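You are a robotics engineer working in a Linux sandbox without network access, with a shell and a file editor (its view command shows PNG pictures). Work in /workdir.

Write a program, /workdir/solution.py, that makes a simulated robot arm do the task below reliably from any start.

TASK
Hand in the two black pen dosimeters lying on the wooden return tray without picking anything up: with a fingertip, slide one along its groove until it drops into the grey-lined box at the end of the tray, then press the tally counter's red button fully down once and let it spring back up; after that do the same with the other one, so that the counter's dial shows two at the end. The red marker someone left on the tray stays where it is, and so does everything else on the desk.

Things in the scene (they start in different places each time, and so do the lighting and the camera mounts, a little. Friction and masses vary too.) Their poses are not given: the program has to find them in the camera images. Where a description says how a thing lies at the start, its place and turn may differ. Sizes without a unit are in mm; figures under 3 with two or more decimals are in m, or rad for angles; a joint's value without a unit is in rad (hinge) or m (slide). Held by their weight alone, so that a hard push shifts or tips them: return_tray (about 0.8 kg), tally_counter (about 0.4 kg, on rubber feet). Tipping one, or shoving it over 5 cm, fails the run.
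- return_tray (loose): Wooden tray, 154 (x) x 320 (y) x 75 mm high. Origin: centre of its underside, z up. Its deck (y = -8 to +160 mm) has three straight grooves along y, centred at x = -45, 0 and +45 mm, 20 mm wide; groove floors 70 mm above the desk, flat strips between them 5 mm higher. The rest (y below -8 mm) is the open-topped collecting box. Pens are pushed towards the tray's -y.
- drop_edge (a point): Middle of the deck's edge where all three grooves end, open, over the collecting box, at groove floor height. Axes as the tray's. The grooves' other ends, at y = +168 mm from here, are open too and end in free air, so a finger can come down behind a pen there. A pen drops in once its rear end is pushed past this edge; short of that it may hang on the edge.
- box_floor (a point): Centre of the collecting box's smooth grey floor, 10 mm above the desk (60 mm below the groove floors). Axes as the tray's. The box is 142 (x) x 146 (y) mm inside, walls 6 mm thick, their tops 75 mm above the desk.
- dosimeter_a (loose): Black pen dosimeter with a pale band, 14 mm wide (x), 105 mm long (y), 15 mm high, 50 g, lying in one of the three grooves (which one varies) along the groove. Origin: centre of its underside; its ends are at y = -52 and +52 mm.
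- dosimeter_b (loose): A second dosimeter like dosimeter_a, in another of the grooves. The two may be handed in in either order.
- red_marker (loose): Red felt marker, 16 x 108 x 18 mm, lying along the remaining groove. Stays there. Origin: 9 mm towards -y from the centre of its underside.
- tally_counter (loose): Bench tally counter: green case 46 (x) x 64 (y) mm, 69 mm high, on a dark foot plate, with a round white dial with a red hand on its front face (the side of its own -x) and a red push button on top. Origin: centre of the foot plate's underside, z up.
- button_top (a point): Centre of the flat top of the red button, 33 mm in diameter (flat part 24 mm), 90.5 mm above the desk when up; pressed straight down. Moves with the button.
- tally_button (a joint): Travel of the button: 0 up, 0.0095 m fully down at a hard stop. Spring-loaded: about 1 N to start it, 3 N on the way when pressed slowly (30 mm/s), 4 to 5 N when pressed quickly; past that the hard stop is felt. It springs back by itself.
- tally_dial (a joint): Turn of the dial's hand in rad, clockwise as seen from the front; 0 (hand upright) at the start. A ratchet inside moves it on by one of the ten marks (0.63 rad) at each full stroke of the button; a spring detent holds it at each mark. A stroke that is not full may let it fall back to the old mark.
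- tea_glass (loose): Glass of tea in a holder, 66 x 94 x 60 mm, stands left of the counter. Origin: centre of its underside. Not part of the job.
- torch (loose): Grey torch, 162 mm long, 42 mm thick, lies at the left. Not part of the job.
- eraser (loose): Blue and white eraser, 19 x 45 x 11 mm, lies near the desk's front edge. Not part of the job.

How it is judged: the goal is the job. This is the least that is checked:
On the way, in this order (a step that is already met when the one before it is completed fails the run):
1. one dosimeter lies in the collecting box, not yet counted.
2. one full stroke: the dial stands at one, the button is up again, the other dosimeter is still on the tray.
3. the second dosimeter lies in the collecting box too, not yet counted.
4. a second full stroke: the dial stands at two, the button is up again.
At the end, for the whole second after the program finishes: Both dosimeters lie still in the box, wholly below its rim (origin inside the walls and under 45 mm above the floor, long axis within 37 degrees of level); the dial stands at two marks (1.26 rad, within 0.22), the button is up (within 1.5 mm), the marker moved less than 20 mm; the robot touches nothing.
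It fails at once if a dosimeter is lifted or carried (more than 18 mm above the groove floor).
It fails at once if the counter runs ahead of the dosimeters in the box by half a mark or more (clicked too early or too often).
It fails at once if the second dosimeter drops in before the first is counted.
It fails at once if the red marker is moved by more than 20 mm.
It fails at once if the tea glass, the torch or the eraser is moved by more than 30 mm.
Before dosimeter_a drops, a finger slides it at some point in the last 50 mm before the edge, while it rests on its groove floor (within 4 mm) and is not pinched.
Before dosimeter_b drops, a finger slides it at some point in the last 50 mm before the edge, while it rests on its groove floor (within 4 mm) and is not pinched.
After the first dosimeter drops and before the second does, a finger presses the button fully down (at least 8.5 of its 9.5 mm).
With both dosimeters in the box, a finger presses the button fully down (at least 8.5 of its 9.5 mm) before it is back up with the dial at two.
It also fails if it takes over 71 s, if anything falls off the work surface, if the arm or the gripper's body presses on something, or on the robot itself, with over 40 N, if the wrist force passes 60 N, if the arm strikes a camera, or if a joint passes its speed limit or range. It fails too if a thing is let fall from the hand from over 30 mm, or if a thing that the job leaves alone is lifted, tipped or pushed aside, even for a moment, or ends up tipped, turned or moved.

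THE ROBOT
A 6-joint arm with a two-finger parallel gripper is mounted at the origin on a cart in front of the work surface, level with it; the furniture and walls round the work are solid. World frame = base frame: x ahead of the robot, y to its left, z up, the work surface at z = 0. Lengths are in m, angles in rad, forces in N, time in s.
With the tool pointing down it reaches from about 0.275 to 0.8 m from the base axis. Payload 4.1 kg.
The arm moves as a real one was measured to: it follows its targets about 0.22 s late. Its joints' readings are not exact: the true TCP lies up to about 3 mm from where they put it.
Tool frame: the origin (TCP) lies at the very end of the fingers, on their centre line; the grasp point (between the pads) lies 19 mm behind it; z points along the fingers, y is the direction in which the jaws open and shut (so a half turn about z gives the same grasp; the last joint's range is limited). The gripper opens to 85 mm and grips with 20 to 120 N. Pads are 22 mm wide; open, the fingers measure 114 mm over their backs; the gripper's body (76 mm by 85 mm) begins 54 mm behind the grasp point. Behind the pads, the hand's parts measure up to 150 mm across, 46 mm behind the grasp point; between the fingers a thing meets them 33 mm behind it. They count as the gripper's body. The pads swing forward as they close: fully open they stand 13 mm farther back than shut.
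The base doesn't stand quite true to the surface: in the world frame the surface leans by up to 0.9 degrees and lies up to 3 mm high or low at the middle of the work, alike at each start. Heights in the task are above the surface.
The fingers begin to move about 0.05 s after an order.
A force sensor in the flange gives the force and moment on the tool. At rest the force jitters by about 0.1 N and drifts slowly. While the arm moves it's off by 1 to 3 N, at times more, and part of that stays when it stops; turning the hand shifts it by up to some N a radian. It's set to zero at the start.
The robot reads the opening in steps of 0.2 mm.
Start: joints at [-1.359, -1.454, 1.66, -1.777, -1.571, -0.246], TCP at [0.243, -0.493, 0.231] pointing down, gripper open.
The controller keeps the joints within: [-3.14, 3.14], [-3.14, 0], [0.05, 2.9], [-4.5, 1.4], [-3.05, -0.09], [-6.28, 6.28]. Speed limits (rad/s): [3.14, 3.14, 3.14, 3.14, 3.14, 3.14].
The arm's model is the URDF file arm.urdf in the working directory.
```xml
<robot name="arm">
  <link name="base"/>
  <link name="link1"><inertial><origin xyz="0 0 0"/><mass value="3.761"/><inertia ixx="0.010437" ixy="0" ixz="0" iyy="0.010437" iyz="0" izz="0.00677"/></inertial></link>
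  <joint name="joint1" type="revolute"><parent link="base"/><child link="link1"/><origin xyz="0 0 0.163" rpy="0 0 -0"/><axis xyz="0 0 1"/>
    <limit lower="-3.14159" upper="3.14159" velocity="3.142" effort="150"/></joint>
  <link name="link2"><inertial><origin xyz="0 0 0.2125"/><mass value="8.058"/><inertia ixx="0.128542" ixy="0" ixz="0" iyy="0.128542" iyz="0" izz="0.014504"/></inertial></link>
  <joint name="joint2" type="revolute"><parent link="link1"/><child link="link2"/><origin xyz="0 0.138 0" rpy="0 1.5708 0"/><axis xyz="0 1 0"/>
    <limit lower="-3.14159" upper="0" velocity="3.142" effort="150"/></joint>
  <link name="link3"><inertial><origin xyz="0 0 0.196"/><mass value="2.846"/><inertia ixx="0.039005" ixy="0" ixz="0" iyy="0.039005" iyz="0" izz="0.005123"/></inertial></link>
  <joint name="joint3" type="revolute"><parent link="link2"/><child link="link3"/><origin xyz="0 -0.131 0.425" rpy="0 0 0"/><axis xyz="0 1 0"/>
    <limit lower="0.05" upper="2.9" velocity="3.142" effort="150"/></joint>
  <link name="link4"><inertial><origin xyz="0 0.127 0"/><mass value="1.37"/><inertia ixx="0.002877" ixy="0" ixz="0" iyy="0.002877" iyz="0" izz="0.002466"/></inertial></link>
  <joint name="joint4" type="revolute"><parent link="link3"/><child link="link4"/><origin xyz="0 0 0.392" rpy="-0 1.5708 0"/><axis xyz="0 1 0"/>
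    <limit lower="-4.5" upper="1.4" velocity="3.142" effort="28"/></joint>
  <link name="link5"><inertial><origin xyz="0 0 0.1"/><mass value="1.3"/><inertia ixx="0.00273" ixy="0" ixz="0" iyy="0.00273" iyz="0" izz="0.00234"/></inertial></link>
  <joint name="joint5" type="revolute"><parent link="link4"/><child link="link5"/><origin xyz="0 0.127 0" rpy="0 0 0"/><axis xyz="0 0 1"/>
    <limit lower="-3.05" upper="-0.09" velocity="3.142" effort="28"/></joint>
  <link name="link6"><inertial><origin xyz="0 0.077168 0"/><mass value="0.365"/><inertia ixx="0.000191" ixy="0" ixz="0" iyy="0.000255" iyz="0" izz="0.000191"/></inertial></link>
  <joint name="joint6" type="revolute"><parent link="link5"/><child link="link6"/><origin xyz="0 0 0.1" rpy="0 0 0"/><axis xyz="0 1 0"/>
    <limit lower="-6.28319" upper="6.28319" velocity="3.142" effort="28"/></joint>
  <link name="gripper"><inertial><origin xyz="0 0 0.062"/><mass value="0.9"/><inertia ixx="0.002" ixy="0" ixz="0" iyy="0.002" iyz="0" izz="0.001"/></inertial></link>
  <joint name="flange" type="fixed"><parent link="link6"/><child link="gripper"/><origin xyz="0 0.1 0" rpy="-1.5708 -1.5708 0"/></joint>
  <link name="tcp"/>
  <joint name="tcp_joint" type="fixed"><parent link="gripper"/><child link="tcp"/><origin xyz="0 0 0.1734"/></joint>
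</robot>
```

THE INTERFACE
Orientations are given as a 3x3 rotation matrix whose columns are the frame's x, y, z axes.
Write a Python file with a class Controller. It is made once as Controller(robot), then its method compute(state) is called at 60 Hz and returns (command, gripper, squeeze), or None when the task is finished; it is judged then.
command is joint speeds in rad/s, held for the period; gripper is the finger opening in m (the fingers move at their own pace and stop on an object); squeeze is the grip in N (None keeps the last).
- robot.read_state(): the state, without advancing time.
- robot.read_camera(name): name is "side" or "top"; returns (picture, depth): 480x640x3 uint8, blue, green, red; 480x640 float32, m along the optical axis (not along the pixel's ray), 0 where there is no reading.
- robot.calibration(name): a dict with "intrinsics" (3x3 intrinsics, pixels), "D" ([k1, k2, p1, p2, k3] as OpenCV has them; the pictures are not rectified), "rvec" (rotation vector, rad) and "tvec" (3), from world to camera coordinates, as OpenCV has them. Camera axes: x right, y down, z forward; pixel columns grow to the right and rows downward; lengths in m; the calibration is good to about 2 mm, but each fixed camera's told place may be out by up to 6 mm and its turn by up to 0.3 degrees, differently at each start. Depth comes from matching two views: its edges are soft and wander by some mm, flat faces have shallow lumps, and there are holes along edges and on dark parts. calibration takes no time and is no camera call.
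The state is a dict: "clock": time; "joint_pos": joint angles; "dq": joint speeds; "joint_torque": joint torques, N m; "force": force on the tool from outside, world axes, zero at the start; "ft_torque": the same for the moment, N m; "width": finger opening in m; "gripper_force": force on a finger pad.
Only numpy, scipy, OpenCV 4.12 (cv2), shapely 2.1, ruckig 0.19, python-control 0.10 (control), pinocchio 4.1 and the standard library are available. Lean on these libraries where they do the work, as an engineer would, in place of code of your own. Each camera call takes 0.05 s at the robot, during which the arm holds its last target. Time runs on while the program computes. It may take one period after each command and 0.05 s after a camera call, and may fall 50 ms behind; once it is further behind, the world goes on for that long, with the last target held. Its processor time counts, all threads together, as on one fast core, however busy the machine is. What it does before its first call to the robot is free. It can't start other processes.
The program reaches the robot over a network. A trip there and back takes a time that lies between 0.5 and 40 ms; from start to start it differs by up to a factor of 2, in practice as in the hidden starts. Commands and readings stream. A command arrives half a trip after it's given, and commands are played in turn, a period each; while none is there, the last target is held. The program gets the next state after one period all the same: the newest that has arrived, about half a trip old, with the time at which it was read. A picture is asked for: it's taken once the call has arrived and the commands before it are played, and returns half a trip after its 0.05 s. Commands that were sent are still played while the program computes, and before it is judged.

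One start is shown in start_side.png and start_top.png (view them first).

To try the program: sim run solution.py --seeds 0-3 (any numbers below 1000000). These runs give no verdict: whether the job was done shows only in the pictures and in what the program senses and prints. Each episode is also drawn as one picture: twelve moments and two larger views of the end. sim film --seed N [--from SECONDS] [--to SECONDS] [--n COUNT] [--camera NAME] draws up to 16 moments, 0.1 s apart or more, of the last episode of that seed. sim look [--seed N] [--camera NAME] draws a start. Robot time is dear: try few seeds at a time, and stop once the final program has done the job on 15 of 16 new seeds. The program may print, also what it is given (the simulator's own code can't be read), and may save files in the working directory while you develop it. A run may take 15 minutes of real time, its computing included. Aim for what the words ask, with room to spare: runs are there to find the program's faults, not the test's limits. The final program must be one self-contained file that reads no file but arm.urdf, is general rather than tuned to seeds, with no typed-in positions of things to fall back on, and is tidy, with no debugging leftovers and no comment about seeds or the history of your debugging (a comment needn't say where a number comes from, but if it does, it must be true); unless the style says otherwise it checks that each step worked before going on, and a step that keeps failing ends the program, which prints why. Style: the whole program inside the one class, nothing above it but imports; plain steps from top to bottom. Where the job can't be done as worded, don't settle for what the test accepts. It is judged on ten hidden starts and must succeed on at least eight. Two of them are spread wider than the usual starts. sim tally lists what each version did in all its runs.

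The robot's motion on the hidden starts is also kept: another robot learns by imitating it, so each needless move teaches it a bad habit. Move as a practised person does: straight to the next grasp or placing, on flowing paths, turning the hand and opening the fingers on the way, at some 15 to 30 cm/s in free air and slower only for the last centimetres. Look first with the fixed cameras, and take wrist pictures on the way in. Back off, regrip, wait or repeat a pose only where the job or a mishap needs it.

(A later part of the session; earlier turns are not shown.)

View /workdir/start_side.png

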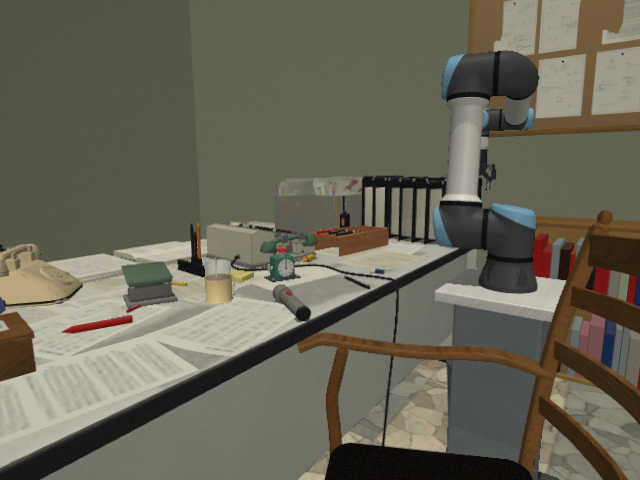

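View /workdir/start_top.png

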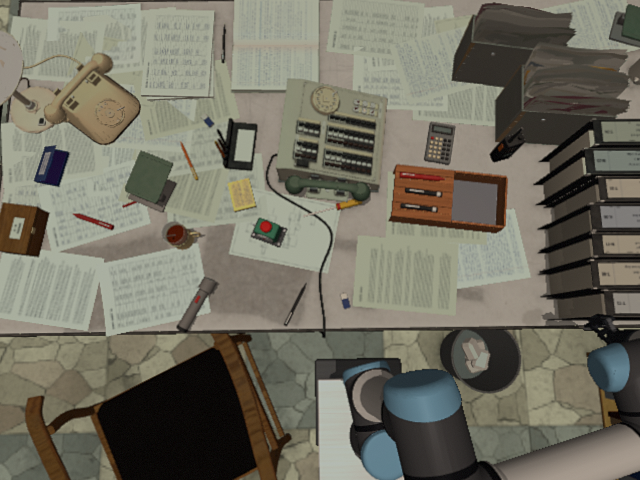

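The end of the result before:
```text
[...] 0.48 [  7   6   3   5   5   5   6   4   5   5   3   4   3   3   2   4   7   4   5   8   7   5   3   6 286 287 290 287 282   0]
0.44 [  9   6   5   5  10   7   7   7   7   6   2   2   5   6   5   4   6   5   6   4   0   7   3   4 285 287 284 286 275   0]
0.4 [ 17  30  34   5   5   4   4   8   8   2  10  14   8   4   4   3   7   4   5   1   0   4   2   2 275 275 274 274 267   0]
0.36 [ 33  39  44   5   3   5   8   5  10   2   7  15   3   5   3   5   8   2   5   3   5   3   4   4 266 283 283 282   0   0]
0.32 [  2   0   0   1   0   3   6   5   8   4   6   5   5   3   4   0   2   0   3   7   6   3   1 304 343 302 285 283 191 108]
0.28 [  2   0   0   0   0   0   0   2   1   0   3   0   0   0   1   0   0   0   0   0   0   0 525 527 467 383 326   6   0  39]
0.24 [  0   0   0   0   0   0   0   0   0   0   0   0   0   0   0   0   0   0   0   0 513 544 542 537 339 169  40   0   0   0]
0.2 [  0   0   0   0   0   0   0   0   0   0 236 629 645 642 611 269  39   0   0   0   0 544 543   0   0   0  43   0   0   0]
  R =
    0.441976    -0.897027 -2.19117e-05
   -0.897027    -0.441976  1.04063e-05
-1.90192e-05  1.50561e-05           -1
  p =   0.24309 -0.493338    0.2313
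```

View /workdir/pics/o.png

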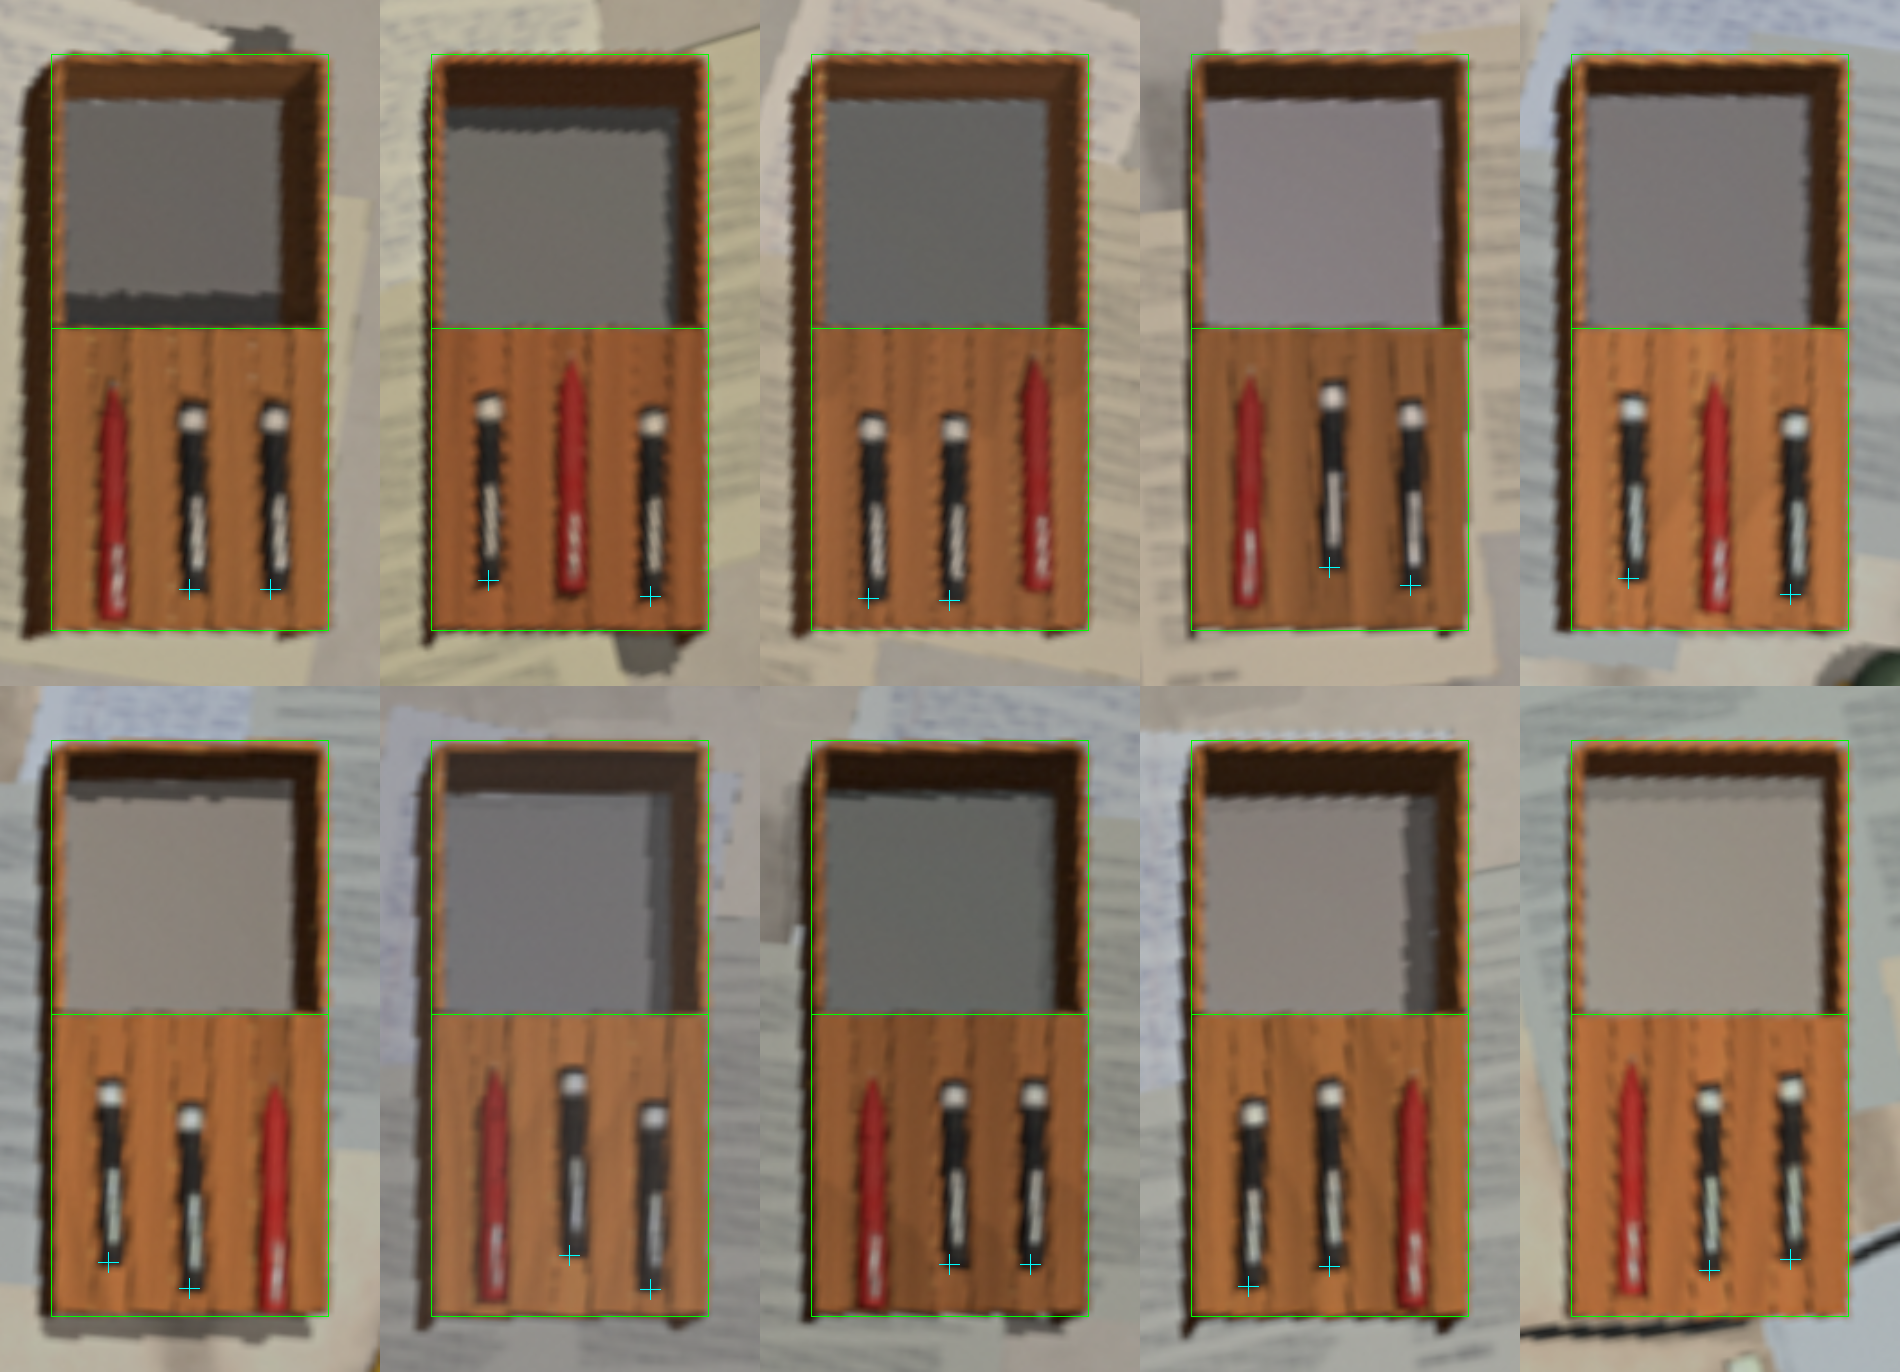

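```bash
cd /workdir; cat > exp_tail.py <<'E'

    def compute(self, state):
        self.state = state
        if not hasattr(self,'gen'):
            self.gen=self.job(); self.log=[]; self.tag=0
        dq = next(self.gen, None)
        if dq is None:
            import pickle,time
            pickle.dump(dict(log=self.log,pics=self.pics,cal=self.camera),open(f'data/x_{self.tray_xy[0]:.3f}.pkl','wb'))
            return None
        self.log.append(np.r_[state['clock'],self.tag,self.pos,self.fk(state['joint_pos']).translation,state['force'],self.q,state['joint_pos'],state['width']])
        return dq,0.0,40.
    def fk(self,q):
        pin.framesForwardKinematics(self.model,self.data,np.array(q));return self.data.oMf[self.tcp].copy()
    def step(self,pos,yaw):
        c,s=np.cos(yaw),np.sin(yaw);Rg=np.array([[c,s,0],[s,-c,0],[0,0,-1]])
        q=self.q.copy()
        for _ in range(2):
            T=self.fk(q);J=pin.computeFrameJacobian(self.model,self.data,q,self.tcp,pin.LOCAL_WORLD_ALIGNED)
            q+=np.linalg.solve(J,np.r_[pos-T.translation,pin.log3(Rg@T.rotation.T)])
        dq=(q-self.q)/self.DT;self.q=q;self.pos=np.array(pos);self.yaw=yaw
        return dq
    def mv(self,pts,T,yaw=None):
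        self.tag+=1
        y0=self.yaw;yaw=y0 if yaw is None else yaw
        b=BPoly(np.array([self.pos]+pts)[:,None,:],[0,1]);n=int(T*60)
        for i in range(1,n+1):
            t=i/n;s=t**3*(10-15*t+6*t*t)
            yield self.step(b(s),y0+(yaw-y0)*s)
    def hold(self,T):
        self.tag+=1
        for i in range(int(T*60)): yield self.step(self.pos,self.yaw)
    def down(self,v,F,zmin):
        self.tag+=1;f0=self.state['force'][2]
        while self.state['force'][2]-f0<F and self.pos[2]>zmin: yield self.step(self.pos-self.UP*v/60,self.yaw)
        print('touch',self.pos,self.fk(self.state['joint_pos']).translation,self.state['force'])
    def job(self):
        self.q=np.array(self.state['joint_pos']);T=self.fk(self.q);self.pos=T.translation;self.yaw=np.arctan2(T.rotation[1,0],T.rotation[0,0])
        p=self.survey();pens=self.find_pens(p);U=self.UP;self.pics=[p]
        print(self.tray_xy,self.button,pens,self.desk)
        for k,g in enumerate(sorted(pens,key=pens.get)):
            y=(pens[g]+.16)/2+.008
            a=np.r_[self.on_tray(g,y),.095]
            yield from self.mv([self.pos+U*.08*k,a+U*.08,a],2.8,self.tray_yaw)
            yield from self.hold(.5)
            yield from self.down((.006,.012)[k],4,.066)
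            z=self.fk(self.state['joint_pos']).translation[2]
            yield from self.hold(.6)
            yield from self.mv([np.r_[self.pos[:2],z+.0025]],.4)
            yield from self.mv([np.r_[self.on_tray(g,-.025),z+.0025]],(2.5,2)[k])
            self.pics.append(self.robot.read_camera('top'))
            yield from self.hold(.4)
            self.pics.append(self.robot.read_camera('top'))
            a=np.r_[self.button,z+.025]
            yield from self.mv([self.pos+U*.08,a+U*.08,a],2.8)
            self.pics.append(self.robot.read_camera('top'))
            yield from self.hold(.5)
            yield from self.down((.006,.012)[k],7,z+.002)
            yield from self.hold(.6)
            yield from self.mv([a],.6)
        yield from self.hold(.5)
E
cat solution.py exp_tail.py > exp.py; sim run exp.py --seeds 0-1; ls data pics; python3 -c "import matplotlib"
```

```text
seed 0: ran (35.78 s, 0.07 s of it while the program computed)
  peaks (forces smoothed over 0.04 s; joint_speed as a share of its limit): {'wrist_N': 37.62, 'joint_speed': 0.35}
  printed:
    [ 0.53760515 -0.20341622] [0.52895423 0.2462403 ] {-0.045: np.float64(0.142), 0.0: np.float64(0.143)} [ 0.00639913  0.00197716 -0.00316864]
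    touch [ 0.53235258 -0.03825445  0.0728    ] [ 0.53249647 -0.03830252  0.07443575] [-8.07116743 -1.11093332  4.94359144]
    touch [0.52895423 0.2462403  0.08093575] [0.52917352 0.24627916 0.08276029] [-9.89743518 -2.90012697  7.52195872]
    touch [ 0.5761403  -0.04864125  0.0718    ] [ 0.57626739 -0.04867966  0.07484616] [-7.57586824 -1.47725483  4.85514948]
    touch [0.52895423 0.2462403  0.07944616] [0.52915891 0.24628645 0.08268955] [-9.12950624 -1.64913708 10.53204616]
seed 1: stopped at 27.32 s: the force at the wrist passed 60 N (27.32 s, 0.1 s of it while the program computed)
  peaks (forces smoothed over 0.04 s; joint_speed as a share of its limit): {'wrist_N': 60.75, 'joint_speed': 0.34}
  printed:
    [ 0.54941411 -0.17362685] [0.50614575 0.34142635] {-0.045: np.float64(0.132), 0.045: np.float64(0.141)} [ 0.00986443  0.00585658 -0.01225306]
    touch [ 0.47149728 -0.03337718  0.0731    ] [ 0.47157867 -0.03341351  0.07460981] [0.76565645 7.41500479 4.52497825]
    touch [0.50614575 0.34142635 0.08110981] [0.50632414 0.34150259 0.0828768 ] [-0.18762513  6.08889205  7.5182746 ]
    touch [ 0.5582782  -0.00910123  0.066     ] [ 0.55828001 -0.00900962  0.06881352] [1.53735883 7.92871699 0.98648377]
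seed 0 drawn, picture: /workdir/pics/film_12_0.png
seed 1 drawn, picture: /workdir/pics/film_12_1.png
2 run
data:
c_1799219162604702562.pkl
c_1799219162620072321.pkl
c_1799219162671796498.pkl
c_1799219162685917747.pkl
c_1799219172304800454.pkl
c_1799219172330381262.pkl
c_1799219172610756256.pkl
c_1799219173231164989.pkl
c_1799219179772448999.pkl
c_1799219179772835059.pkl
x_0.538.pkl

pics:
all.png
film_12_0.png
film_12_1.png
h.png
o.png
s.png
z.png
```

View /workdir/pics/film_12_0.png

```bash
cd /workdir; cat > pl.py <<'E'
import pickle,sys,numpy as np,matplotlib;matplotlib.use('Agg');import matplotlib.pyplot as plt
d=pickle.load(open(sys.argv[1],'rb'));L=np.array(d['log']);t=L[:,0]
f,a=plt.subplots(4,1,figsize=(20,14),sharex=True)
a[0].plot(t,L[:,4]*1e3,t,L[:,7]*1e3);a[0].set_ylim(65,105)
a[1].plot(t,L[:,8:11]);a[2].plot(t,L[:,10]);a[2].set_ylim(-4,12)
a[3].plot(t[1:],np.linalg.norm(np.diff(L[:,2:5],axis=0),axis=1)*60,t[1:],np.linalg.norm(np.diff(L[:,5:8],axis=0),axis=1)*60)
for x in a:x.grid()
plt.tight_layout();plt.savefig('pics/p.png',dpi=90)
E
python3 pl.py data/x_0.538.pkl
```

View /workdir/pics/p.png

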